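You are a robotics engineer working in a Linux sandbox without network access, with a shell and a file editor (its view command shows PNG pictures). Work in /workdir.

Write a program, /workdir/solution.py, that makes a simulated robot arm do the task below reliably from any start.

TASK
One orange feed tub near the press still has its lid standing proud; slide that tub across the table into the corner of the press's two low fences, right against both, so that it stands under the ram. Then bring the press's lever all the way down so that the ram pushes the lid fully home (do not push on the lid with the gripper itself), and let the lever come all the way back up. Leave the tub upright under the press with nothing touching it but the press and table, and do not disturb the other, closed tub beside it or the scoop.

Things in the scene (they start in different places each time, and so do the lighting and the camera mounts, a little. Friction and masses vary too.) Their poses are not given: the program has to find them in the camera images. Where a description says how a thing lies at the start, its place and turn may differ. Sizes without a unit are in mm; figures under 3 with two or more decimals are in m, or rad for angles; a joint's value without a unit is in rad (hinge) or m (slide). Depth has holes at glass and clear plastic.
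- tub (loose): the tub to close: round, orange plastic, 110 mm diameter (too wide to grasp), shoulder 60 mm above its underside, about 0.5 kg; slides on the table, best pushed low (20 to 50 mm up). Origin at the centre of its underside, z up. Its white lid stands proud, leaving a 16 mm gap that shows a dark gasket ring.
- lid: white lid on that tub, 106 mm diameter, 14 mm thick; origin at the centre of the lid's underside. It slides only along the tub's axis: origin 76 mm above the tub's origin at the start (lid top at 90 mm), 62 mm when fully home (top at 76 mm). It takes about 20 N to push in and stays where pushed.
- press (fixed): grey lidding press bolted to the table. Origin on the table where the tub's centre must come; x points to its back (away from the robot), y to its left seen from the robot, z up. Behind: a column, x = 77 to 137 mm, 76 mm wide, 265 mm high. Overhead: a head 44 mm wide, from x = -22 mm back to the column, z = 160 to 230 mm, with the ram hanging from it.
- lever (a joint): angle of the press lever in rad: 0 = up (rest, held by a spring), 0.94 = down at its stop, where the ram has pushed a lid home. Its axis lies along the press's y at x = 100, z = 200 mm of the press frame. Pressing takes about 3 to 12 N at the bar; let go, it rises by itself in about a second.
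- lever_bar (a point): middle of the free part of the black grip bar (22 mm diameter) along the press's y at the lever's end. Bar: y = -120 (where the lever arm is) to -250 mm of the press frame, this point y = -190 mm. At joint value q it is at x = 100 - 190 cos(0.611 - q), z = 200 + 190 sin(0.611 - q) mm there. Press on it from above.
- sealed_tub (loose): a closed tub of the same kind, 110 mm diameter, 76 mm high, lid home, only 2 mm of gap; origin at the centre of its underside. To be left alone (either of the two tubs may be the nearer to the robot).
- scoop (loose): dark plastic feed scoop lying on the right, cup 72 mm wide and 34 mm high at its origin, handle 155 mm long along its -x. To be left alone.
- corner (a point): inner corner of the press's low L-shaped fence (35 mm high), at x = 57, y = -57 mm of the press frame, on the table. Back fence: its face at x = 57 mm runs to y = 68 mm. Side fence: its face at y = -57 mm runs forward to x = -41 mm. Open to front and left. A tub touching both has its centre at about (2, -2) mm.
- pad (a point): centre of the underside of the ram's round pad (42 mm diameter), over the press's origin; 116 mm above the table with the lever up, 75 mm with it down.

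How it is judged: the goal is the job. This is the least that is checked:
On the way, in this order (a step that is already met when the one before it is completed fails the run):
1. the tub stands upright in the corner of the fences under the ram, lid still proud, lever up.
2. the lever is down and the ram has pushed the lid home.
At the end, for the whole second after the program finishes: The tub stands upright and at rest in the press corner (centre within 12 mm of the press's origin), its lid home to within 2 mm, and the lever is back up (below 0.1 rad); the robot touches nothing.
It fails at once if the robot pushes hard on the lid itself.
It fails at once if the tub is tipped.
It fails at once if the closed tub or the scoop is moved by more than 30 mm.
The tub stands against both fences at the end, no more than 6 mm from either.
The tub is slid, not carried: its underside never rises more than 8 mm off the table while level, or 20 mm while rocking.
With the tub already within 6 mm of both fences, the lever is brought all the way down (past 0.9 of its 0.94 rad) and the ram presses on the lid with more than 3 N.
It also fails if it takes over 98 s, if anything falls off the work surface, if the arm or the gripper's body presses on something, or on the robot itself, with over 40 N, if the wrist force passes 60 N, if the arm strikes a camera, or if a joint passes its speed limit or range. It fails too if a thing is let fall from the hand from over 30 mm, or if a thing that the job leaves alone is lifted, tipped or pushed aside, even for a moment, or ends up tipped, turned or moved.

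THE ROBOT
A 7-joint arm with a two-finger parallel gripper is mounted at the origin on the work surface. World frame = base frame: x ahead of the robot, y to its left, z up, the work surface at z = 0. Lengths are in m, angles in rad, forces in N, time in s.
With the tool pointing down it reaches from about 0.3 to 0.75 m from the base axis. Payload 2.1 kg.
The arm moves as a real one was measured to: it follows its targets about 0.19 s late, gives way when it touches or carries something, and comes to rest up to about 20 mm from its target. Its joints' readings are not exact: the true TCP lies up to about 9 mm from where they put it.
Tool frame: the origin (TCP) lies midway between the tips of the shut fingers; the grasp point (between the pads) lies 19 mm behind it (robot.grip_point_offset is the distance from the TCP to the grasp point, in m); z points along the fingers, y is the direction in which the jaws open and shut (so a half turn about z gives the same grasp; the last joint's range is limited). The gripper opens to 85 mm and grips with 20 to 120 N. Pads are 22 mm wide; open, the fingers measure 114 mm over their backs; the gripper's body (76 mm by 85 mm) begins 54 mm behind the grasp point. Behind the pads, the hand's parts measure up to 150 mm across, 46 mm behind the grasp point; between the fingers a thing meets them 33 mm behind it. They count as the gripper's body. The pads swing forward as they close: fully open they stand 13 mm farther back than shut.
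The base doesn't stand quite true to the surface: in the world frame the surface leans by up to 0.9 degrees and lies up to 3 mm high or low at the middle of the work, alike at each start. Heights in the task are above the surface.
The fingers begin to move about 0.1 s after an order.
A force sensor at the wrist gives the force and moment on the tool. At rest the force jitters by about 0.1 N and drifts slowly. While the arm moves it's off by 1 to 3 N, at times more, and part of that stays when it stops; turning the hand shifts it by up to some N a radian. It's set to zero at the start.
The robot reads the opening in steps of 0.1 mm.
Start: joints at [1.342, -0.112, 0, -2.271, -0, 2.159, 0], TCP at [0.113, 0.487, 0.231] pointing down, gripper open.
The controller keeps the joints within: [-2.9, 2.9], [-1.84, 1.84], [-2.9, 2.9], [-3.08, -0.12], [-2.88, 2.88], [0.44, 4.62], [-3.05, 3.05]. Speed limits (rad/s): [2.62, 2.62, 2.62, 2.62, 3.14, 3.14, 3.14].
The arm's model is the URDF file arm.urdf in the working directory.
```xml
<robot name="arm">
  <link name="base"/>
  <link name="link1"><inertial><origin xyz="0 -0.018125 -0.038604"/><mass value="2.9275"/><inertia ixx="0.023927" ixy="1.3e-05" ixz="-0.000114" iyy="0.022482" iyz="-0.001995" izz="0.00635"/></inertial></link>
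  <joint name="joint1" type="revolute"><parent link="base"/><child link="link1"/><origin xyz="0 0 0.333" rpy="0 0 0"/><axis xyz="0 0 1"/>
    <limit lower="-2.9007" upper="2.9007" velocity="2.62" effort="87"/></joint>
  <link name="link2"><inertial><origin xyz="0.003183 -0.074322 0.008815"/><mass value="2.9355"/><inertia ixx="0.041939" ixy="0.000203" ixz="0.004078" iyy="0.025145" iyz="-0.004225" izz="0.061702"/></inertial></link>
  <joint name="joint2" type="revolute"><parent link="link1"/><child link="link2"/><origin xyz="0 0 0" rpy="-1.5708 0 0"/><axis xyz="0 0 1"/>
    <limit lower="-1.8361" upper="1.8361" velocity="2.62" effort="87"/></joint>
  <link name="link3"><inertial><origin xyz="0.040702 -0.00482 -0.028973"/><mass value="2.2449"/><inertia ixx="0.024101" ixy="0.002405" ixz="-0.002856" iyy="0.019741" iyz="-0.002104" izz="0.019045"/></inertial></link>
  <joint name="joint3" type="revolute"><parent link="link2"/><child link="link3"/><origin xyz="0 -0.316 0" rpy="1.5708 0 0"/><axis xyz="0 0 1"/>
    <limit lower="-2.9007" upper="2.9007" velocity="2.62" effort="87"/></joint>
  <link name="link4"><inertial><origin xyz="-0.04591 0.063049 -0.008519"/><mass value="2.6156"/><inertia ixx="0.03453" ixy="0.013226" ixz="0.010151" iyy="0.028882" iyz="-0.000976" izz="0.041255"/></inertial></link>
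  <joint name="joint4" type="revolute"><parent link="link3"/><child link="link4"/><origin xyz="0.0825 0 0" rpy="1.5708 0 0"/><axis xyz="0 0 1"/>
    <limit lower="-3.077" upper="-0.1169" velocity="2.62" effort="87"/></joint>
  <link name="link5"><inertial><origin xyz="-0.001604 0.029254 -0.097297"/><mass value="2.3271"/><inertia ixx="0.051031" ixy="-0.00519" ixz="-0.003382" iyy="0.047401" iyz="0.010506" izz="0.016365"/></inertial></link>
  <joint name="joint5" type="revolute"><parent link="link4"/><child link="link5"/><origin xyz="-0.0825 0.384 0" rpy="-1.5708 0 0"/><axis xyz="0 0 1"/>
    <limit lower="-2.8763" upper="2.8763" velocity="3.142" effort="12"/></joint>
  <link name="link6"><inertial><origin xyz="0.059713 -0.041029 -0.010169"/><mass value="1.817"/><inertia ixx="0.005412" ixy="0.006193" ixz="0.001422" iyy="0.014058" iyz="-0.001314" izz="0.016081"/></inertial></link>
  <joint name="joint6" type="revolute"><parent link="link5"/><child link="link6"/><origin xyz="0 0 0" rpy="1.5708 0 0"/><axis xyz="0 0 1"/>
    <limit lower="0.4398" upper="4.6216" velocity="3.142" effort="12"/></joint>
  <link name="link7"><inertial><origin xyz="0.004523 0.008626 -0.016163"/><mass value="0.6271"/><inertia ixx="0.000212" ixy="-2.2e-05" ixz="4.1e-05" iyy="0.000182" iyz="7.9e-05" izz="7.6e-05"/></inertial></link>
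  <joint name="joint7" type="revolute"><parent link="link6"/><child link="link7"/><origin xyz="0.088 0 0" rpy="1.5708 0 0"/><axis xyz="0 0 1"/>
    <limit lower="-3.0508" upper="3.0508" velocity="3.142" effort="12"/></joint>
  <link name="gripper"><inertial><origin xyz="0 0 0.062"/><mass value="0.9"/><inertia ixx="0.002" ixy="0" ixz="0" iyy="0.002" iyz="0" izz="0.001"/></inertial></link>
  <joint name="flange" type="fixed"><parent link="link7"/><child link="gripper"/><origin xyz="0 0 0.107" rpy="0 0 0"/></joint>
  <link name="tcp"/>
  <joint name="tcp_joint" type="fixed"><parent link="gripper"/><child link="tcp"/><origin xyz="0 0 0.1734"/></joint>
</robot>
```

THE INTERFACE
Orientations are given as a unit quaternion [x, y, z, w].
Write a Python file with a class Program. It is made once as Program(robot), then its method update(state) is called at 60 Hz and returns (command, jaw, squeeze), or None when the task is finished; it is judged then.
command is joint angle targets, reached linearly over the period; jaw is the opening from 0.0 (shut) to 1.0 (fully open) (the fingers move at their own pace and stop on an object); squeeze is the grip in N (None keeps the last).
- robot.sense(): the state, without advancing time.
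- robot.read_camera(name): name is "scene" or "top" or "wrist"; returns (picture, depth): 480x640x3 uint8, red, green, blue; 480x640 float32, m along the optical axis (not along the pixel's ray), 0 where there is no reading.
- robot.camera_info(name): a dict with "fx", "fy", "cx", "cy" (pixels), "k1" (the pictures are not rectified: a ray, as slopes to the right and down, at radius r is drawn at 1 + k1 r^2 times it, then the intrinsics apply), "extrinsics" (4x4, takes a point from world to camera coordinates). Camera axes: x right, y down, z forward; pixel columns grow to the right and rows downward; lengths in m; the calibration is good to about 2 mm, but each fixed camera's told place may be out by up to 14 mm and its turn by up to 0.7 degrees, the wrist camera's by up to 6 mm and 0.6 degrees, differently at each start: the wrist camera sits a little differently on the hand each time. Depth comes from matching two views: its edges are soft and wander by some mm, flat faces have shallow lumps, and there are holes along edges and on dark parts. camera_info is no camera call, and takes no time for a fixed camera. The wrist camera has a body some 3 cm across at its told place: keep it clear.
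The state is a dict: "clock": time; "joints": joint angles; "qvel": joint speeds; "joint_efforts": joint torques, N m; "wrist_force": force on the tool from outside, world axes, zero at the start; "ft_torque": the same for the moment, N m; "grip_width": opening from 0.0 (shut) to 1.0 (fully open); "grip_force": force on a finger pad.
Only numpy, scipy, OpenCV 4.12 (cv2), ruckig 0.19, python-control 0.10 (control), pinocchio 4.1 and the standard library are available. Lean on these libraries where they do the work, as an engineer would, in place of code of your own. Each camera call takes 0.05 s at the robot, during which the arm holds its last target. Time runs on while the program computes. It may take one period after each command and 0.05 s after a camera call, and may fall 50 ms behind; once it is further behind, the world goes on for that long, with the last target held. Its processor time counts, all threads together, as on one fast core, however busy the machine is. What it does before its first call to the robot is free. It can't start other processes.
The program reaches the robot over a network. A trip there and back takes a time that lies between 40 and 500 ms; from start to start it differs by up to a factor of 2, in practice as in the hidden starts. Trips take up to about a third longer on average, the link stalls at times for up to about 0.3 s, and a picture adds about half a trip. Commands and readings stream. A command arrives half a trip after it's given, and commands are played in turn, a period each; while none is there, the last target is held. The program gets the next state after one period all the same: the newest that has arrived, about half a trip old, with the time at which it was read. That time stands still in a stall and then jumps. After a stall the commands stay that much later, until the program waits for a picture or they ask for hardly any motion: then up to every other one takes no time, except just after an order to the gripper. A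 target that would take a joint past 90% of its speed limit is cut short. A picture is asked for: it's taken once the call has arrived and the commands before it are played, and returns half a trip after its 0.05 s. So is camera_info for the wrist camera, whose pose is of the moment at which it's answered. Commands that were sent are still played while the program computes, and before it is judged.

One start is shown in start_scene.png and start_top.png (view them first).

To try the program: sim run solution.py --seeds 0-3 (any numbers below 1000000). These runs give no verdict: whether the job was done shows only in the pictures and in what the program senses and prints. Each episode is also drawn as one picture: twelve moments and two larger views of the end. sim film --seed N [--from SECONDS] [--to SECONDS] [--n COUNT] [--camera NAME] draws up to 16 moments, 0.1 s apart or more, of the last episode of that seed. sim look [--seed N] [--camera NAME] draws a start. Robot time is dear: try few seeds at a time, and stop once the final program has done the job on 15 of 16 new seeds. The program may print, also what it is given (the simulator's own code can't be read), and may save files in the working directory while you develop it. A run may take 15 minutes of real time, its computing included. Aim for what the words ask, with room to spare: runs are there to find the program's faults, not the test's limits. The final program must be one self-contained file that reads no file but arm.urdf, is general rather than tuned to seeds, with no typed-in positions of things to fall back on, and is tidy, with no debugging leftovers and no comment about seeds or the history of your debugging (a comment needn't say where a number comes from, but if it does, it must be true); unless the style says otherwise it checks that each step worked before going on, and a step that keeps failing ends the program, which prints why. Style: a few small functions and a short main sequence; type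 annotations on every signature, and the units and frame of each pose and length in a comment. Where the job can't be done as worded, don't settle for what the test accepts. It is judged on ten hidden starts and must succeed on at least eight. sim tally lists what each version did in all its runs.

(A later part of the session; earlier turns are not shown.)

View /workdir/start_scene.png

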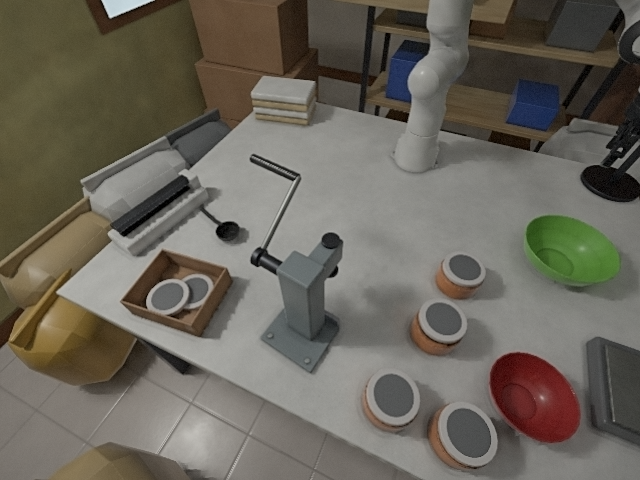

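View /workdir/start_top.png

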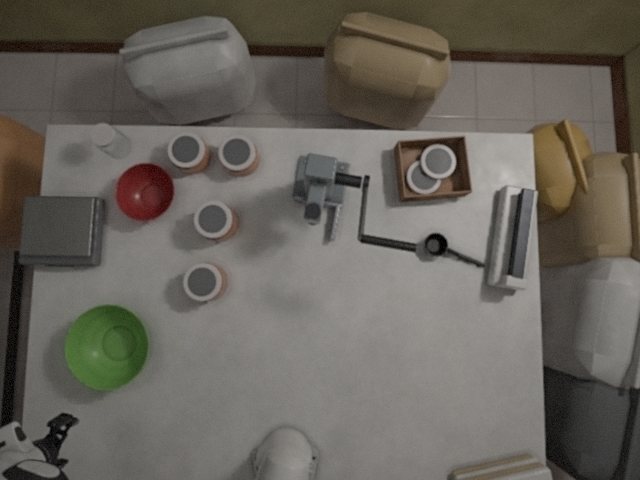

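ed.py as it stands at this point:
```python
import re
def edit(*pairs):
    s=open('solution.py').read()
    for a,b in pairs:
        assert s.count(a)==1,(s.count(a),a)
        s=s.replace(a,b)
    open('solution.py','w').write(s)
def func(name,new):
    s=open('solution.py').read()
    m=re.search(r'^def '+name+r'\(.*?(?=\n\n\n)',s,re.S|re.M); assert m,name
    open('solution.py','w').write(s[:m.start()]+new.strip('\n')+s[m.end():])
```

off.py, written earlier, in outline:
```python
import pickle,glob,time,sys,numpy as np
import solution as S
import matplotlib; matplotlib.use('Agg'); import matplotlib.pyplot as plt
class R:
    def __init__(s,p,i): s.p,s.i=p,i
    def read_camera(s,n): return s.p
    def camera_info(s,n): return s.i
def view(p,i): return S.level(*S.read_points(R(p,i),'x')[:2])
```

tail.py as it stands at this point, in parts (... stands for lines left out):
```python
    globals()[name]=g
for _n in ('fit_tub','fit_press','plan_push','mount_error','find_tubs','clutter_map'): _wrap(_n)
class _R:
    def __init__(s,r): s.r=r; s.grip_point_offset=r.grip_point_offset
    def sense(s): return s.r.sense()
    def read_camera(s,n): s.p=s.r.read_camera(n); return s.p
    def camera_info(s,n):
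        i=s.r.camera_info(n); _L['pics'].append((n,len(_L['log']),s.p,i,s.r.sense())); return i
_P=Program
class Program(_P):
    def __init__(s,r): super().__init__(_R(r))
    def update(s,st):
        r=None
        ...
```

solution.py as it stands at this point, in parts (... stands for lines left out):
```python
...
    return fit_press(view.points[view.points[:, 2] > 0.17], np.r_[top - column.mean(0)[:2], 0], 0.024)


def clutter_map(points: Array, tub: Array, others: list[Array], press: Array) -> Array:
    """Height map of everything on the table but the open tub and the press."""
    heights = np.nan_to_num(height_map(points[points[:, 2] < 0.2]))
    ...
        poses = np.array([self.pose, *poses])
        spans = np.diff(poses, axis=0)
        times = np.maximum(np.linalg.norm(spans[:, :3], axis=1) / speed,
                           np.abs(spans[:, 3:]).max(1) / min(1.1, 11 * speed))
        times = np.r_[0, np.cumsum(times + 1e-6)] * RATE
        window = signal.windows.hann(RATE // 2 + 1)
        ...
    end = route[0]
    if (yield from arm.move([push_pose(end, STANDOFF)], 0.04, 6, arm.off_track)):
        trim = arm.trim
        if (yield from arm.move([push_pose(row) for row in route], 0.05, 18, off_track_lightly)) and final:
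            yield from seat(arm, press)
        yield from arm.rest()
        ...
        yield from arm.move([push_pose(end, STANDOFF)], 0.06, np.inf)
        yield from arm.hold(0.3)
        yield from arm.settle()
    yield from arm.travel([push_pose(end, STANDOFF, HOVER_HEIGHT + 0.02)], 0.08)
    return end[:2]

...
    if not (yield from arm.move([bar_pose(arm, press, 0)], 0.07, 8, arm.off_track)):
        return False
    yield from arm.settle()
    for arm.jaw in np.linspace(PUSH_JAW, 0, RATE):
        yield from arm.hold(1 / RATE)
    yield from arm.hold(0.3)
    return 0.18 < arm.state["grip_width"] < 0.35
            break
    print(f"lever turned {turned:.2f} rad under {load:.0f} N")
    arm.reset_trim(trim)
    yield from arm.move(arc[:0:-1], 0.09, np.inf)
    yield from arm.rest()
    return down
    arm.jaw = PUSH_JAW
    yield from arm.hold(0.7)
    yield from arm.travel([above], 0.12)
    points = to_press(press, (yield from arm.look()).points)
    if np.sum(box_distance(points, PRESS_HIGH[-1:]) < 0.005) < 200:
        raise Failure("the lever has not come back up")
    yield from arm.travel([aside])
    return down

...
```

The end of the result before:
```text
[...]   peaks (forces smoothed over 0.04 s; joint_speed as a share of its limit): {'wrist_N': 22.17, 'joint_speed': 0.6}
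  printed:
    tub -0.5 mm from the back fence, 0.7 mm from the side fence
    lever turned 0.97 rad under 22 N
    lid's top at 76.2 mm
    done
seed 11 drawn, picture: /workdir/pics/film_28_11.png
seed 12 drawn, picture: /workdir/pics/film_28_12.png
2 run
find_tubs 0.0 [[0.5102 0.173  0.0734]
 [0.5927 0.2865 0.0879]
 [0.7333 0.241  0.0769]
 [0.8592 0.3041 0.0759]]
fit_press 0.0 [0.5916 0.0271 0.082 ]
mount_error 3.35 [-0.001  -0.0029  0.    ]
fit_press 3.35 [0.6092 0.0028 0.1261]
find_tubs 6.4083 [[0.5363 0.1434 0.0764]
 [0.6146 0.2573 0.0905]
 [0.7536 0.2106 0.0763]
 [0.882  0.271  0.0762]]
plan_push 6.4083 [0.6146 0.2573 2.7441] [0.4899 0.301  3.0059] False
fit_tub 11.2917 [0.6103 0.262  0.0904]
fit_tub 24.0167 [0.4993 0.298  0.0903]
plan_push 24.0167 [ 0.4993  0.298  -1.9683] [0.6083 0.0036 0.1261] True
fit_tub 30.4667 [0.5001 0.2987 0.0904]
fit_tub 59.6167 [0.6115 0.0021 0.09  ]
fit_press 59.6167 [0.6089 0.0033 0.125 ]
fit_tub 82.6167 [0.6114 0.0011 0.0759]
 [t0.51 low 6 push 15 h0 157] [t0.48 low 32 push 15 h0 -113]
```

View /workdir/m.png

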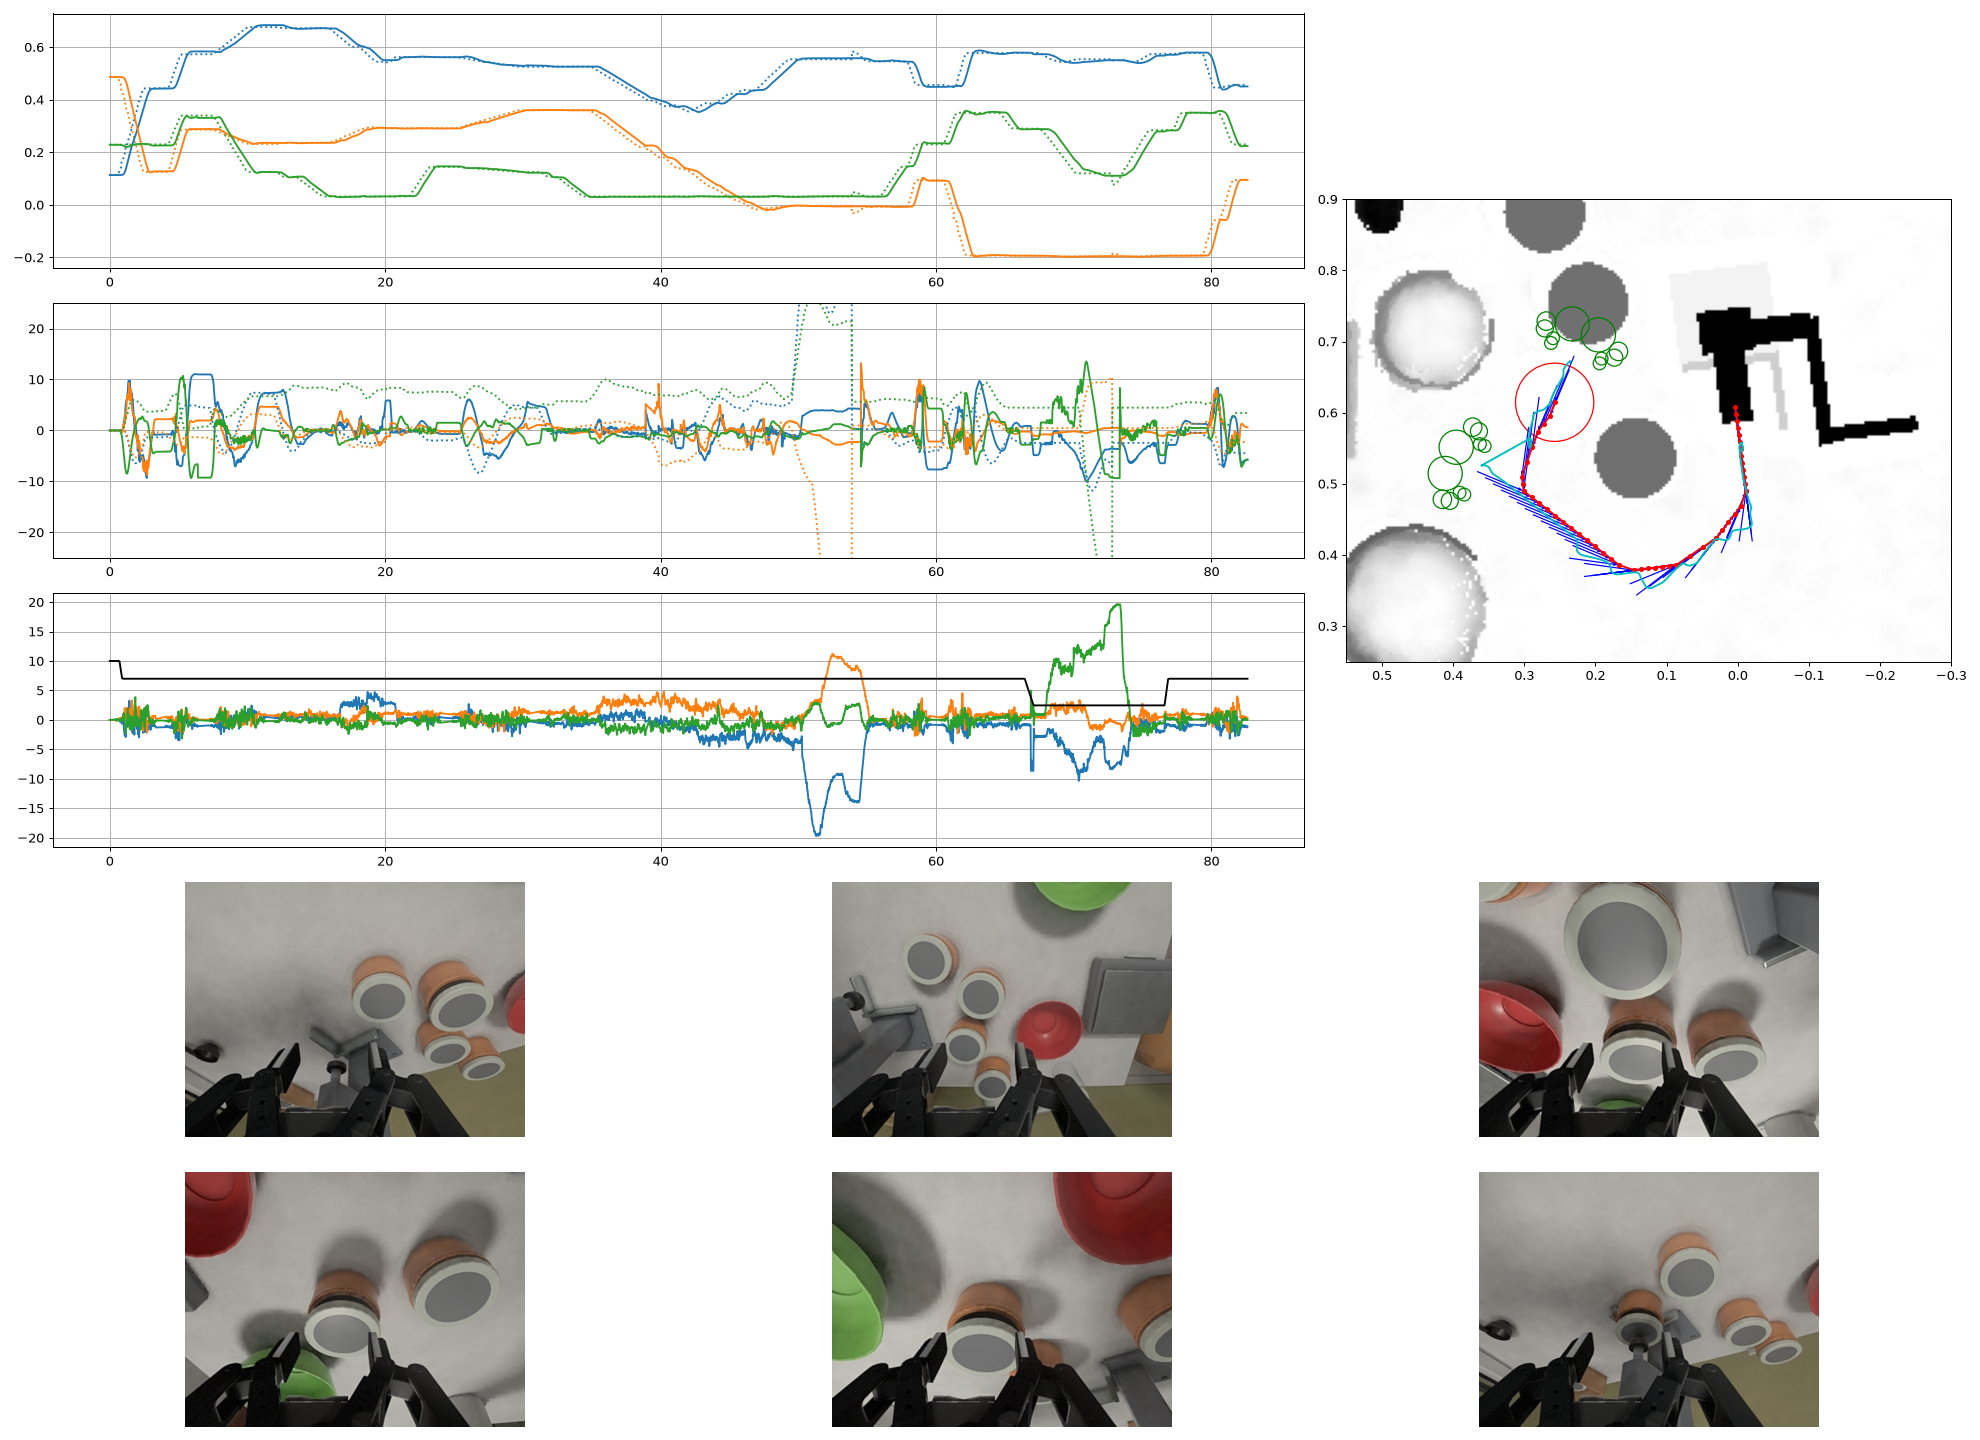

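```bash
cd /workdir; export OMP_NUM_THREADS=1 OPENBLAS_NUM_THREADS=1
python3 - <<'E'
from ed import *
edit(('''    points = to_press(press, (yield from arm.look()).points)
    if np.sum(box_distance(points, PRESS_HIGH[-1:]) < 0.005) < 200:
        raise Failure("the lever has not come back up")
''','''    if not lever_is_up((yield from arm.look()), press):
        raise Failure("the lever has not come back up")
'''),
('''def clutter_map(''','''def lever_is_up(view: View, press: Array) -> bool:
    """Whether the bar, seen from above, stands within 8 mm of its height at rest."""
    bar, points = PRESS_HIGH[-1], to_press(press, view.points)
    near = points[box_distance(points, bar[None]) < 0.015]
    return len(near) > 100 and np.percentile(near[:, 2], 90) > bar[1, 2] - 0.008


def clutter_map('''),
('''    for arm.jaw in np.linspace(PUSH_JAW, 0, RATE):
''','''    for jaw in np.linspace(PUSH_JAW, 0, RATE):
        arm.jaw = jaw
'''),
('min(1.1, 11 * speed)','min(1.4, 11 * speed)'),('route], 0.05, 18','route], 0.06, 18'),
('arc[:0:-1], 0.09','arc[:0:-1], 0.11'),('HOVER_HEIGHT + 0.02)], 0.08','HOVER_HEIGHT + 0.02)], 0.1'))
s=open('tail.py').read()
s=s.replace("def __init__(s,r): super().__init__(_R(r))","def __init__(s,r):\n        _L['before']=(r.read_camera('scene'),r.camera_info('scene')); super().__init__(_R(r))")
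s=s.replace("                t=_tm","                rr=s.arm.robot.r; _L['after']=(rr.read_camera('scene'),rr.camera_info('scene'))\n                t=_tm")
open('tail.py','w').write(s)
import off,pickle,glob,numpy as np,kin
S=off.S
for fn in sorted(glob.glob('data/s0*')):
    d=pickle.load(open(fn,'rb')); p,hsv,_=S.read_points(off.R(*d['scene']),''); v=S.level(p,hsv)
    k=np.all((p[:,:2]>S.MAP_XY[0,0])&(p[:,:2]<S.MAP_XY[-1,-1]),1);hsv=hsv[k]
    t=S.proud_tub(S.find_tubs(v)); w=(abs(np.linalg.norm(v.points[:,:2]-t[:2],axis=1)-.055)<.008)&(abs(v.points[:,2]-.035)<.015)
    print(fn,w.sum(),np.median(hsv[w],0) if w.sum() else '',end=' | ')
print()
for s in (1,2,6,11,12):
    R=pickle.load(open(f'data/r{s}.pkl','rb')); press=[e[3] for e in R['ev'] if e[0]=='fit_press'][-1]
    v=off.view(*R['pics'][-2][2:4]); P=S.to_press(press,v.points); n=P[S.box_distance(P,S.PRESS_HIGH[-1:])<.015]
    print(s,len(n),np.percentile(n[:,2],90).round(4),np.median(n[:,0]).round(4))
E
cat solution.py
```

```text
data/s000.pkl 208 [ 11. 105. 109.] | data/s001.pkl 208 [ 10. 128.  98.] | data/s002.pkl 124 [ 11. 114. 114.] | data/s003.pkl 190 [ 13. 131. 152.] | data/s004.pkl 187 [ 11. 113. 101.] | data/s005.pkl 183 [ 12. 112. 110.] | data/s006.pkl 167 [ 10. 110. 102.] | data/s007.pkl 214 [ 12. 124. 137.] | data/s008.pkl 224 [ 12. 105. 121.] | data/s009.pkl 182 [ 11. 140. 121.] | data/s010.pkl 232 [ 11. 115. 101.] | data/s011.pkl 195 [ 10. 136. 118.] | data/s012.pkl 136 [ 12. 134.  99.] | data/s013.pkl 238 [ 11.  112.  126.5] | data/s014.pkl 194 [ 12. 113. 141.] | data/s015.pkl 161 [ 11. 138. 105.] | data/s016.pkl 188 [ 12. 134. 101.] | data/s017.pkl 195 [ 12. 125. 111.] | data/s018.pkl 96 [ 11. 110.  95.] | data/s019.pkl 206 [ 11. 142. 111.] | 
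1 6747 0.32 -0.062
2 6694 0.3203 -0.0558
6 6320 0.3196 -0.0561
11 6690 0.3215 -0.0573
12 6735 0.3215 -0.0567
"""Slide the open feed tub into the lidding press and press its lid home with the lever.

Lengths are in m, angles in rad, forces in N, times in s. Frames:
  table  x and y of the robot's base, z = height above the work surface
  press  origin on the table under the ram, x to its back, y to its left, z up
  tool   origin at the TCP, z along the fingers, y along the jaws' travel
A hand pose is (x, y, z, yaw, tilt) of the TCP in the table frame: with both angles 0 the
fingers point down and tool x lies along x; tilt swings the fingertips along tool x.
A press pose is (x, y, yaw) in the table frame. A route row is (x, y, heading): the tub's centre
and the yaw of the hand behind it, in the table frame.
"""
from collections import deque
from collections.abc import Callable, Generator
from typing import Any, NamedTuple

import cv2
import numpy as np
import pinocchio as pin
from scipy import ndimage, optimize, signal, sparse

Array = np.ndarray
Steps = Generator[None, None, Any]  # a motion: yields once per control period
RATE = 60         # control periods a second
TRIM_RATE = 1.4   # 1/s: how fast errors are trimmed away; slow enough for the link's delay
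# The arm's springs (N m/rad; N/m at the flange) and friction (N m), fitted to its joint torques.
JOINT_STIFFNESS, FLANGE_STIFFNESS = [38, 26, 48, 24, 33, 25, 11], [400, 400, 400, 13, 13, 13]
JOINT_FRICTION = np.array([0.95, 1.24, 0.78, 1.05, 0.78, 0.74, 0.54])

# Tubs: radius, and heights of the lid's top above the table.
TUB_RADIUS, LID_PROUD, LID_HOME = 0.055, 0.090, 0.076

# Press frame: boxes as (low corner, high corner).
PRESS_LOW = np.array([[[0.057, -0.069, 0.0], [0.069, 0.068, 0.035]],       # back fence
                      [[-0.041, -0.069, 0.0], [0.069, -0.057, 0.035]],     # side fence
                      [[0.069, -0.070, 0.0], [0.195, 0.070, 0.012]],       # foot
                      [[0.077, -0.038, 0.0], [0.137, 0.038, 0.265]]])      # column
PRESS_HIGH = np.array([[[-0.022, -0.022, 0.160], [0.077, 0.022, 0.230]],   # head
                       [[0.082, -0.120, 0.182], [0.118, -0.038, 0.218]],   # lever's hub
                       [[-0.066, -0.250, 0.299], [-0.046, -0.120, 0.319]]])  # bar, lever up
ROUND_LEVER_ARM = np.array([[[-0.070, -0.130, 0.190], [0.110, -0.110, 0.320]]])
SEAT = np.array([0.002, -0.002])           # press frame: centre of a tub touching both fences
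INTO_CORNER = -np.pi / 4                   # press frame: heading straight into the corner
PIVOT = np.array([0.100, -0.190, 0.200])   # press frame: lever axis, abreast of the bar's middle
LEVER_LENGTH, LEVER_RISE, LEVER_STOP = 0.190, 0.611, 0.94
SEAT_FORCE, LEVER_FORCE = 14.0, 21.0       # leant on the fences and on the lever's stop
SQUEEZE = 30.0                             # holds the bar, yet lets it turn between the pads

# Pushing: the two fingertips, part open and leaning away from the lid, cradle the tub.
PUSH_JAW, PUSH_TILT = 0.7, 0.32
PUSH_HEIGHT, HOVER_HEIGHT = 0.032, 0.125   # TCP above the table
CRADLE = 0.055                             # from the TCP to the cradled tub's centre, level
STANDOFF = 0.012                           # gap left behind the tub when lowering or lifting
# Tool frame: spheres (x, y, z, radius) that cover the hand at PUSH_JAW, its camera and the wrist.
HAND = np.array([[x, side * y, z, r] for side in (-1, 1) for x, y, z, r in
                 [(-0.004, 0.037, -0.013, 0.009), (-0.004, 0.037, -0.036, 0.009),
                  (-0.004, 0.053, -0.062, 0.012), (-0.004, 0.055, -0.095, 0.013),
                  (-0.015, 0.020, -0.095, 0.024)]]
                + [[-0.083, -0.016, -0.141, 0.030], [0, 0, -0.200, 0.050], [0, 0, -0.280, 0.070]])

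# Table frame: maps are grids of CELL-sized squares over the arm's working area.
CELL, MAP_CORNER, MAP_SHAPE = 0.004, np.array([0.15, -0.50]), (200, 275)
MAP_XY = MAP_CORNER + CELL * np.stack(np.indices(MAP_SHAPE), -1)


class Failure(Exception):
    """A step that could not be made to work."""


class View(NamedTuple):
    points: Array   # (n, 3), table frame
    orange: Array   # (n,), which of them have the tubs' colour
    plane: Array    # the surface in the base frame: z = plane @ (x, y, 1)


# ---------------------------------------------------------------- geometry

def unit(angle: float | Array) -> Array:
    return np.stack([np.cos(angle), np.sin(angle)], -1)


def wrap(angle: float | Array) -> Array:
    return (angle + np.pi) % (2 * np.pi) - np.pi


def from_press(press: Array, points: Array) -> Array:
    """Press-frame points, (x, y) or (x, y, z), in the table frame."""
    n = points.shape[-1]
    return points @ pin.rpy.rpyToMatrix(0, 0, press[2])[:n, :n].T + np.r_[press[:2], 0][:n]


def to_press(press: Array, points: Array) -> Array:
    """Table-frame points, (x, y) or (x, y, z), in the press frame."""
    n = points.shape[-1]
    return (points - np.r_[press[:2], 0][:n]) @ pin.rpy.rpyToMatrix(0, 0, press[2])[:n, :n]


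def box_distance(points: Array, boxes: Array) -> Array:
    """Signed distance from each point to the nearest box, both in the same frame."""
    out = np.abs(points[..., None, :] - boxes.mean(1)) - (boxes[:, 1] - boxes[:, 0]) / 2
    return (np.linalg.norm(np.maximum(out, 0), axis=-1) + np.minimum(out.max(-1), 0)).min(-1)


def hand_rotation(yaw: float, tilt: float) -> Array:
    """Matrix that takes tool axes to table axes."""
    return pin.rpy.rpyToMatrix(np.pi, -tilt, yaw)


def push_pose(row: Array, gap: float = 0.0, height: float = PUSH_HEIGHT) -> Array:
    """Hand pose for a route row, with the fingers `gap` short of the tub."""
    return np.r_[row[:2] - (CRADLE + gap) * unit(row[2]), height, row[2], PUSH_TILT]


# ---------------------------------------------------------------- seeing

def read_points(robot: Any, camera: str) -> tuple[Array, Array, Array]:
    """A camera's points (base frame) without smeared edges, their colours, and its pose (base frame)."""
    picture, depth = robot.read_camera(camera)
    info = robot.camera_info(camera)
    depth = cv2.medianBlur(depth, 3)
    pixel = depth / info["fx"]
    smooth = cv2.morphologyEx(depth, cv2.MORPH_GRADIENT, np.ones((3, 3))) < 6 * pixel
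    filled = np.where(depth > 0, depth, 9)
    crest = filled - cv2.erode(filled, np.ones((7, 7))) < 4 * pixel  # keeps thin rims
    fringe = filled - cv2.erode(filled, np.ones((15, 15))) > 0.12    # beside something much nearer
    rows, cols = np.nonzero((smooth | crest) & ~fringe & (depth > 0))
    matrix = np.array([[info["fx"], 0, info["cx"]], [0, info["fy"], info["cy"]], [0, 0, 1]])
    rays = cv2.undistortPoints(np.c_[cols, rows].astype(float), matrix, np.r_[info["k1"], 0, 0, 0])
    local = np.c_[rays[:, 0], np.ones(len(rows))] * depth[rows, cols, None]
    pose = np.linalg.inv(info["extrinsics"])
    return local @ pose[:3, :3].T + pose[:3, 3], cv2.cvtColor(picture, cv2.COLOR_RGB2HSV)[rows, cols], pose


def level(points: Array, hsv: Array) -> View:
    """Fit the table to base-frame points and stand them upright on it."""
    inside = np.all((points[:, :2] > MAP_XY[0, 0]) & (points[:, :2] < MAP_XY[-1, -1]), axis=1)
    points, hsv = points[inside], hsv[inside]
    sample, plane = points[::10], np.zeros(3)
    design = np.c_[sample[:, :2], np.ones(len(sample))]
    for band in (0.03, 0.015, 0.008, 0.004, 0.003):
        near = np.abs(design @ plane - sample[:, 2]) < band
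        if near.sum() < 200:
            raise Failure("the table is not in view")
        plane = np.linalg.lstsq(design[near], sample[near, 2], rcond=None)[0]
    height = points[:, 2] - points[:, :2] @ plane[:2] - plane[2]
    orange = (hsv[:, 0] >= 5) & (hsv[:, 0] <= 22) & (hsv[:, 1] > 90)
    return View(np.c_[points[:, :2] + height[:, None] * plane[:2], height], orange, plane)


def mount_error(points: Array) -> Array:
    """Tool-frame shift that puts the fingers at PUSH_JAW, seen as tool-frame points, where they are."""
    x, y, z = points.T
    face = (np.abs(x + 0.010) < 0.010) & (np.abs(z + 0.027) < 0.010)
    fingers = [points[face & (np.abs(y - middle) < 0.018)] for middle in (-0.036, 0.036)]
    if min(map(len, fingers)) < 50:
        raise Failure("the wrist camera does not see the fingers")
    near_x = np.mean([np.percentile(f[:, 0], 15) for f in fingers])
    middle_y = (np.percentile(fingers[0][:, 1], 95) + np.percentile(fingers[1][:, 1], 5)) / 2
    return np.array([-0.011 - near_x, -middle_y, 0.0])


def height_map(points: Array) -> Array:
    """Highest table-frame point in each map cell; NaN where there is none."""
    cells = np.round((points[:, :2] - MAP_CORNER) / CELL).astype(int)
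    inside = np.all((cells >= 0) & (cells < MAP_SHAPE), axis=1)
    heights = np.full(MAP_SHAPE, np.nan)
    np.fmax.at(heights, tuple(cells[inside].T), points[inside, 2])
    return heights


def find_tubs(view: View) -> list[Array]:
    """(x, y, height of the lid's top) of every tub seen from above, table frame."""
    heights = height_map(view.points)
    lidlike = (heights > LID_HOME - 0.008) & (heights < LID_PROUD + 0.010)
    disc = cv2.getStructuringElement(cv2.MORPH_ELLIPSE, (23, 23)).astype(float)
    labels, count = ndimage.label(cv2.filter2D(lidlike.astype(float), -1, disc / disc.sum()) > 0.8)
    tubs = []
    for label in range(1, count + 1):
        centre = MAP_XY[labels == label].mean(0)
        distance = np.linalg.norm(view.points[:, :2] - centre, axis=1)
        top = np.median(view.points[distance < 0.035, 2])
        lid = view.points[(distance < TUB_RADIUS + 0.010) & (np.abs(view.points[:, 2] - top) < 0.005)]
        outline = cv2.convexHull(lid[:, :2].astype(np.float32) * 1000)
        moments = cv2.moments(outline)
        if 38 < np.sqrt(moments["m00"] / np.pi) < 60:
            tubs.append(np.r_[np.array([moments["m10"], moments["m01"]]) / moments["m00"] / 1000, top])
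    return tubs


def proud_tub(tubs: list[Array]) -> Array:
    """The tub, as given by find_tubs, whose lid stands proud."""
    tallest = max(tubs, key=lambda tub: tub[2], default=np.zeros(3))
    if tallest[2] < (LID_PROUD + LID_HOME) / 2:
        raise Failure("no tub with a proud lid is in view")
    return tallest


def fit_tub(view: View, guess: Array) -> Array:
    """(x, y, height of the lid's top) of the tub near `guess`, from its wall; table frame."""
    centre, z = guess[:2], view.points[:, 2]
    wall = view.points[view.orange & (z > 0.012) & (z < 0.050), :2]
    for band in (0.030, 0.008):
        near = wall[np.abs(np.linalg.norm(wall - centre, axis=1) - TUB_RADIUS) < band]
        if len(near) < 150:
            raise Failure("the tub is not where it should be")
        centre = optimize.least_squares(lambda c: np.linalg.norm(near - c, axis=1) - TUB_RADIUS,
                                        centre, loss="cauchy", f_scale=band / 5).x
    lid = z[(np.linalg.norm(view.points[:, :2] - centre, axis=1) < 0.042) & (z > 0.06) & (z < 0.105)]
    return np.r_[centre, np.median(lid) if len(lid) else np.nan]


def fit_press(points: Array, guess: Array, search: float) -> Array:
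    """Press pose that best lays its boxes on table-frame points, sought within `search` of `guess`."""
    boxes = np.r_[PRESS_LOW, PRESS_HIGH]
    points = points[points[:, 2] > 0.018]
    points = points[box_distance(to_press(guess, points), boxes) < search + 0.02]
    points = points[::len(points) // 2500 + 1]
    shifts = np.arange(-search, search + 0.004, 0.008)
    press = min((guess + [x, y, 0] for x in shifts for y in shifts),
                key=lambda p: np.abs(box_distance(to_press(p, points[::6]), boxes)).clip(max=0.015).sum())
    for band in (0.02, 0.006):
        near = points[np.abs(box_distance(to_press(press, points), boxes)) < band]
        if len(near) < 200:
            raise Failure("the press is not in view")
        press = optimize.least_squares(lambda p: box_distance(to_press(p, near), boxes), press,
                                       loss="cauchy", f_scale=band / 4, x_scale=[1, 1, 8], max_nfev=15).x
    return press


def find_press(view: View) -> Array:
    """Press pose from an overhead view, starting from the flat top of its column."""
    column = PRESS_LOW[-1]
    flat = (np.abs(height_map(view.points) - column[1, 2]) < 0.010).astype(float)
    flat = ndimage.uniform_filter(flat, 15)
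    top = MAP_XY[np.unravel_index(flat.argmax(), MAP_SHAPE)]
    return fit_press(view.points[view.points[:, 2] > 0.17], np.r_[top - column.mean(0)[:2], 0], 0.024)


def lever_is_up(view: View, press: Array) -> bool:
    """Whether the bar, seen from above, stands within 8 mm of its height at rest."""
    bar, points = PRESS_HIGH[-1], to_press(press, view.points)
    near = points[box_distance(points, bar[None]) < 0.015]
    return len(near) > 100 and np.percentile(near[:, 2], 90) > bar[1, 2] - 0.008


def clutter_map(points: Array, tub: Array, others: list[Array], press: Array) -> Array:
    """Height map of everything on the table but the open tub and the press."""
    heights = np.nan_to_num(height_map(points[points[:, 2] < 0.2]))
    outline = np.r_[PRESS_LOW, PRESS_HIGH, ROUND_LEVER_ARM][..., :2]
    heights[box_distance(to_press(press, MAP_XY), outline) < 0.04] = 0
    for known in [tub, *others]:
        heights[np.linalg.norm(MAP_XY - known[:2], axis=-1) < TUB_RADIUS + 0.013] = 0
    blobs = ndimage.label(heights > 0.012, np.ones((3, 3)))[0]
    heights[np.bincount(blobs.ravel())[blobs] < 8] = 0  # specks of stray depth
    for other in others:
        heights[np.linalg.norm(MAP_XY - other[:2], axis=-1) < TUB_RADIUS + CELL / 2] = other[2]
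    return heights


def with_press(heights: Array, press: Array) -> Array:
    """A height map with the press drawn in, solid down to the table."""
    local = to_press(press, MAP_XY)
    for box in np.r_[PRESS_LOW, PRESS_HIGH, ROUND_LEVER_ARM]:
        heights = np.maximum(heights, box[1, 2] * np.all((local > box[0, :2]) & (local < box[1, :2]), -1))
    return heights


# ---------------------------------------------------------------- planning

def distance_maps(heights: Array, levels: Array) -> list[Array]:
    """For each height in `levels`, a map of the distance from there to the nearest obstacle."""
    floors = np.r_[np.arange(0.015, 0.1, 0.006), np.arange(0.1, 0.33, 0.02)]
< truncated lines 278-366 >
        self.joints = np.array(self.state["joints"])
        self.sense = np.zeros(7)    # -1 to 1: the way each joint last moved
        self.jaw = PUSH_JAW
        self.plane = np.zeros(3)    # the surface in the base frame: z = plane @ (x, y, 1)
        self.mount = np.zeros(3)    # tool frame: correction to the wrist camera's told place
        self.trim = np.zeros(3)     # table frame: added to the target against friction and sag
        self.forces, self.zero = deque([np.zeros(3)], maxlen=8), np.zeros(3)
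        start = self.tool(self.joints)
        self.pose = np.r_[start.translation, pin.rpy.matrixToRpy(start.rotation)[2], 0]
        self.trail = deque([self.pose[:3]], maxlen=40)  # table frame: the latest target positions

    def tool(self, joints: Array) -> pin.SE3:
        """Tool pose in the base frame."""
        pin.framesForwardKinematics(self.model, self.data, joints)
        return self.data.oMf[self.model.getFrameId("tcp")].copy()

    def lift(self, position: Array) -> Array:
        """What takes a table-frame position to the base frame when added to it."""
        return np.array([0, 0, self.plane @ [*position[:2], 1]])

    def position(self) -> Array:
        """Measured TCP, table frame."""
        base = self.tool(self.state["joints"]).translation
        return base - self.lift(base)

    def force(self) -> Array:
        """Smoothed force on the tool, table axes."""
        return np.mean(self.forces, axis=0) - self.zero

    def off_track(self) -> Array:
        """Table-frame way from the TCP to its track; the arm lags, so to the nearest recent target."""
        errors = np.array(self.trail) - self.position()
        return errors[np.linalg.norm(errors, axis=1).argmin()]

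    def jacobian(self, frame: str) -> Array:
        """Jacobian of a frame at the joint targets, base axes."""
        return pin.computeFrameJacobian(self.model, self.data, self.joints, self.model.getFrameId(frame),
                                        pin.LOCAL_WORLD_ALIGNED)

    def aim(self, pose: Array, error: Array | float = 0.0) -> None:
        """Set this period's joint targets for a hand pose, and trim away a table-frame error."""
        self.pose = pose
        self.trail.append(pose[:3])
        self.trim = np.clip(self.trim + TRIM_RATE * error / RATE, -0.05, 0.05)
        now, jacobian = self.tool(self.joints), self.jacobian("tcp")
        twist = np.r_[pose[:3] + self.lift(pose) + self.trim - now.translation,
                      pin.log3(hand_rotation(*pose[3:]) @ now.rotation.T)]
        inverse = jacobian.T @ np.linalg.inv(jacobian @ jacobian.T + 2e-4 * np.eye(6))
        change = inverse @ twist
        elbow_up = -min(0.05, 4 * np.linalg.norm(change)) * self.joints * (np.arange(7) == 2)
        change += elbow_up - inverse @ jacobian @ elbow_up
        change /= max(1, np.max(np.abs(change) * RATE / (0.6 * self.model.velocityLimit)))
        self.sense += (np.sign(change) - self.sense) * np.minimum(np.abs(change) / 0.003, 0.15)
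        self.joints = np.clip(self.joints + change, self.model.lowerPositionLimit + 0.08,
                              self.model.upperPositionLimit - 0.08)

    def deflection(self, torques: Array) -> Array:
        """How far the joints give way to torques."""
        jacobian = self.jacobian("gripper")
        springs = np.diag(JOINT_STIFFNESS) + jacobian.T @ np.diag(FLANGE_STIFFNESS) @ jacobian
        return np.linalg.solve(springs, torques)

    def give(self, force: Array) -> Array:
        """How far the TCP gives way to a force, both in table axes."""
        jacobian = self.jacobian("tcp")[:3]
        return jacobian @ self.deflection(jacobian.T @ force)

    def command(self) -> Array:
        """The joint targets, led by most of what friction will hold the joints back."""
        return self.joints + self.deflection(0.85 * JOINT_FRICTION * self.sense)

    def move(self, poses: list[Array], speed: float, limit: float,
             error: Callable[[], Array] | None = None) -> Steps:
        """Pass smoothly through hand poses; stop and return False if the force exceeds `limit`."""
        poses = np.array([self.pose, *poses])
        spans = np.diff(poses, axis=0)
        times = np.maximum(np.linalg.norm(spans[:, :3], axis=1) / speed,
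                           np.abs(spans[:, 3:]).max(1) / min(1.4, 11 * speed))
        times = np.r_[0, np.cumsum(times + 1e-6)] * RATE
        window = signal.windows.hann(RATE // 2 + 1)
        ticks = np.arange(1 - len(window), times[-1] + len(window))
        path = np.array([np.convolve(np.interp(ticks, times, axis), window / window.sum(), "valid")
                         for axis in poses.T]).T
        for pose in path:
            if np.linalg.norm(self.force()) > limit:
                return False
            self.aim(pose, error() if error else 0.0)
            yield
        return True

    def travel(self, poses: list[Array], speed: float = 0.28) -> Steps:
        """A move through free space."""
        if not (yield from self.move(poses, speed, 20, self.off_track)):
            raise Failure("the hand met something on its way")

    def hold(self, duration: float, error: Callable[[], Array] | None = None) -> Steps:
        for _ in range(round(duration * RATE)):
            self.aim(self.pose, error() if error else 0.0)
            yield

    def lean(self, force: Array, duration: float) -> Steps:
        """Give or advance until the hand exerts `force` (table axes)."""
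        yield from self.hold(duration, lambda: self.give(force + self.force()))

    def reset_trim(self, trim: Array) -> None:
        """Go back to an earlier trim without a jump: the next move works off the difference."""
        self.pose = self.pose + np.r_[self.trim - trim, 0, 0]
        self.trim = trim

    def settle(self) -> Steps:
        """Close in on the target in free space, then take the force there as zero."""
        for _ in range(8):
            yield from self.hold(0.25, self.off_track)
            if np.linalg.norm(self.position() - self.pose[:3]) < 0.0025:
                break
        self.zero = np.mean(self.forces, axis=0)

    def rest(self) -> Steps:
        """Hold the target until the arm has caught up and stands still."""
        yield from self.hold(0.4)
        for _ in range(10):
            before = self.position()
            yield from self.hold(0.15)
            if np.linalg.norm(self.position() - before) < 0.0005:
                break

    def look(self, calibrate: bool = False) -> Steps:
        """The wrist camera's View, without the hand; optionally place the camera by the fingers first."""
        yield from self.rest()
        points, hsv, _ = read_points(self.robot, "wrist")
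        tool = self.tool(self.robot.sense()["joints"])
        local = (points - tool.translation) @ tool.rotation
        if calibrate:
            self.mount = mount_error(local)
        scene = (local[:, 2] > 0.008) | (np.abs(local[:, 0]) > 0.05)
        return level(points[scene] + tool.rotation @ self.mount, hsv[scene])


# ---------------------------------------------------------------- the job

def look_at_press(arm: Arm, press: Array, calibrate: bool = False) -> Steps:
    """Return the View under the ram from the open side of the fences."""
    yield from arm.travel([np.r_[from_press(press, np.array([-0.14, 0.11, 0.23])), press[2] - 0.62, 0.42]])
    return (yield from arm.look(calibrate))


def survey(arm: Arm) -> Steps:
    """Return the open tub's (x, y, lid height), the press pose and the clutter map, table frame."""
    overview = level(*read_points(arm.robot, "top")[:2])
    rough_tubs = find_tubs(overview)
    rough = proud_tub(rough_tubs)
    press = find_press(overview)
    press = fit_press((yield from look_at_press(arm, press, calibrate=True)).points, press, 0.056)
    yield from arm.travel([np.r_[rough[0] - 0.02, rough[1], 0.34, 0, 0.05]])
    view = yield from arm.look()
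    arm.plane = view.plane
    tubs = find_tubs(view)
    tub = proud_tub(tubs)
    shift = np.r_[tub[:2] - rough[:2], 0]
    if np.linalg.norm(shift) > 0.05:
        raise Failure("the cameras disagree about which tub is open")
    tubs += [t + shift for t in rough_tubs if all(np.linalg.norm(t + shift - seen) > 0.05 for seen in tubs)]
    points = np.r_[view.points, overview.points + shift]
    return tub, press, clutter_map(points, tub, [other for other in tubs if other is not tub], press)


def seat(arm: Arm, press: Array) -> Steps:
    """Lean the cradled tub on the back fence, the side fence and then both, keeping it in the cradle."""
    heading = arm.pose[3]
    for turn, duration in [(0.55, 1.5), (-0.55, 1.5), (0.0, 0.8)]:
        direction = np.clip(press[2] + INTO_CORNER + turn, heading - 0.75, heading + 0.75)
        yield from arm.lean(np.r_[SEAT_FORCE * unit(direction), -1.0], duration)


def push(arm: Arm, route: Array, final: bool, press: Array) -> Steps:
    """Lower the hand behind the tub, slide it along the route and lift; return about where it is (table frame)."""
    def off_track_lightly() -> Array:  # bearing down on the tub would only add friction
        return arm.off_track() + arm.give(arm.force() * [0, 0, 1])

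    yield from arm.travel([push_pose(route[0], STANDOFF, HOVER_HEIGHT)])
    seen = fit_tub((yield from arm.look()), route[0])
    route = route + np.outer(np.linspace(1, 0, len(route)), np.r_[seen[:2] - route[0, :2], 0])
    yield from arm.travel([push_pose(route[0], STANDOFF, HOVER_HEIGHT - 0.018)], 0.05)
    yield from arm.settle()
    end = route[0]
    if (yield from arm.move([push_pose(end, STANDOFF)], 0.04, 6, arm.off_track)):
        trim = arm.trim
        if (yield from arm.move([push_pose(row) for row in route], 0.06, 18, off_track_lightly)) and final:
            yield from seat(arm, press)
        yield from arm.rest()
        end = np.r_[arm.position()[:2] + CRADLE * unit(arm.pose[3]), arm.pose[3]]
        arm.reset_trim(trim)
        yield from arm.move([push_pose(end, STANDOFF)], 0.06, np.inf)
        yield from arm.hold(0.3)
        yield from arm.settle()
    yield from arm.travel([push_pose(end, STANDOFF, HOVER_HEIGHT + 0.02)], 0.1)
    return end[:2]


def slide_to_corner(arm: Arm, tub: Array, press: Array, clutter: Array) -> Steps:
    """Push, look and push again until the tub is seen against both fences."""
    for _ in range(4):
        guess = yield from push(arm, *plan_push(clutter, tub, press), press)
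        if np.linalg.norm(guess - press[:2]) > 0.05:
            tub = fit_tub((yield from arm.look()), guess)
            continue
        view = yield from look_at_press(arm, press)
        tub = fit_tub(view, guess)
        beside = np.linalg.norm(view.points[:, :2] - tub[:2], axis=1) > TUB_RADIUS + 0.003
        press = fit_press(view.points[beside | (view.points[:, 2] > 0.1)], press, 0.0)
        back, side = (SEAT - to_press(press, tub[:2])) * [1, -1]
        print(f"tub {back * 1e3:.1f} mm from the back fence, {side * 1e3:.1f} mm from the side fence")
        if max(back, side) < 0.004:
            return
    raise Failure("the tub could not be brought against both fences")


def bar_pose(arm: Arm, press: Array, angle: float, above: float = 0.0) -> Array:
    """Hand pose with the bar between the pads at a lever angle (or `above` that)."""
    rise = LEVER_RISE - angle
    bar = from_press(press, PIVOT + LEVER_LENGTH * np.array([-np.cos(rise), 0, np.sin(rise)]))
    return np.r_[bar + [0, 0, above - arm.robot.grip_point_offset], press[2] - np.pi / 2, 0]


def lever_angle(arm: Arm, press: Array) -> float:
    """Lever angle that the measured grasp point stands for."""
    x, _, z = to_press(press, arm.position() + [0, 0, arm.robot.grip_point_offset]) - PIVOT
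    return LEVER_RISE - np.arctan2(z, -x)


def take_bar(arm: Arm, press: Array) -> Steps:
    """From above the bar, close the fingers on it; return whether they hold it."""
    yield from arm.settle()
    if not (yield from arm.move([bar_pose(arm, press, 0)], 0.07, 8, arm.off_track)):
        return False
    yield from arm.settle()
    for jaw in np.linspace(PUSH_JAW, 0, RATE):
        arm.jaw = jaw
        yield from arm.hold(1 / RATE)
    yield from arm.hold(0.3)
    return 0.18 < arm.state["grip_width"] < 0.35


def stroke(arm: Arm, press: Array) -> Steps:
    """Bring the held bar down, lean it on its stop and guide it back; return whether it reached the stop."""
    start, trim = lever_angle(arm, press), arm.trim
    arc = [bar_pose(arm, press, angle) for angle in np.linspace(0, LEVER_STOP, 25)]
    rise = LEVER_RISE - LEVER_STOP
    onward = np.r_[-np.sin(rise) * unit(press[2]), -np.cos(rise)]  # table axes: the bar's way at the stop
    yield from arm.move(arc, 0.07, 35)
    for _ in range(10):
        before = lever_angle(arm, press) - start
        yield from arm.lean(LEVER_FORCE * onward, 0.6)
        turned, load = lever_angle(arm, press) - start, -arm.force() @ onward
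        if down := turned > 0.88 and turned - before < 0.015 and load > LEVER_FORCE - 3:
            break
    print(f"lever turned {turned:.2f} rad under {load:.0f} N")
    arm.reset_trim(trim)
    yield from arm.move(arc[:0:-1], 0.11, np.inf)
    yield from arm.rest()
    return down


def work_lever(arm: Arm, press: Array) -> Steps:
    """Work the lever once and let go; return whether it went all the way down."""
    above = bar_pose(arm, press, 0, above=0.06)
    aside = np.r_[from_press(press, np.array([-0.17, -0.04])), above[2:]]
    yield from arm.travel([aside, above])
    down = (yield from take_bar(arm, press)) and (yield from stroke(arm, press))
    arm.jaw = PUSH_JAW
    yield from arm.hold(0.7)
    yield from arm.travel([above], 0.12)
    if not lever_is_up((yield from arm.look()), press):
        raise Failure("the lever has not come back up")
    yield from arm.travel([aside])
    return down


def close_tub(arm: Arm) -> Steps:
    """The main sequence."""
    tub, press, clutter = yield from survey(arm)
    yield from slide_to_corner(arm, tub, press, clutter)
    for _ in range(2):
        down = yield from work_lever(arm, press)
        lid = fit_tub((yield from look_at_press(arm, press)), press)[2]
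        print(f"lid's top at {lid * 1e3:.1f} mm")
        if down and lid < LID_HOME + 0.002:
            return
    raise Failure("the lever did not bring the lid home")


class Program:
    def __init__(self, robot: Any) -> None:
        self.arm = Arm(robot, pin.buildModelFromUrdf("arm.urdf"))
        self.steps = close_tub(self.arm)

    def update(self, state: dict[str, Any]) -> tuple[Array, float, float] | None:
        self.arm.state = state
        self.arm.forces.append(state["wrist_force"])
        try:
            next(self.steps)
        except StopIteration:
            print("done")
            return None
        except Failure as failure:
            print(f"stopped: {failure}")
            return None
        return self.arm.command(), self.arm.jaw, SQUEEZE
```

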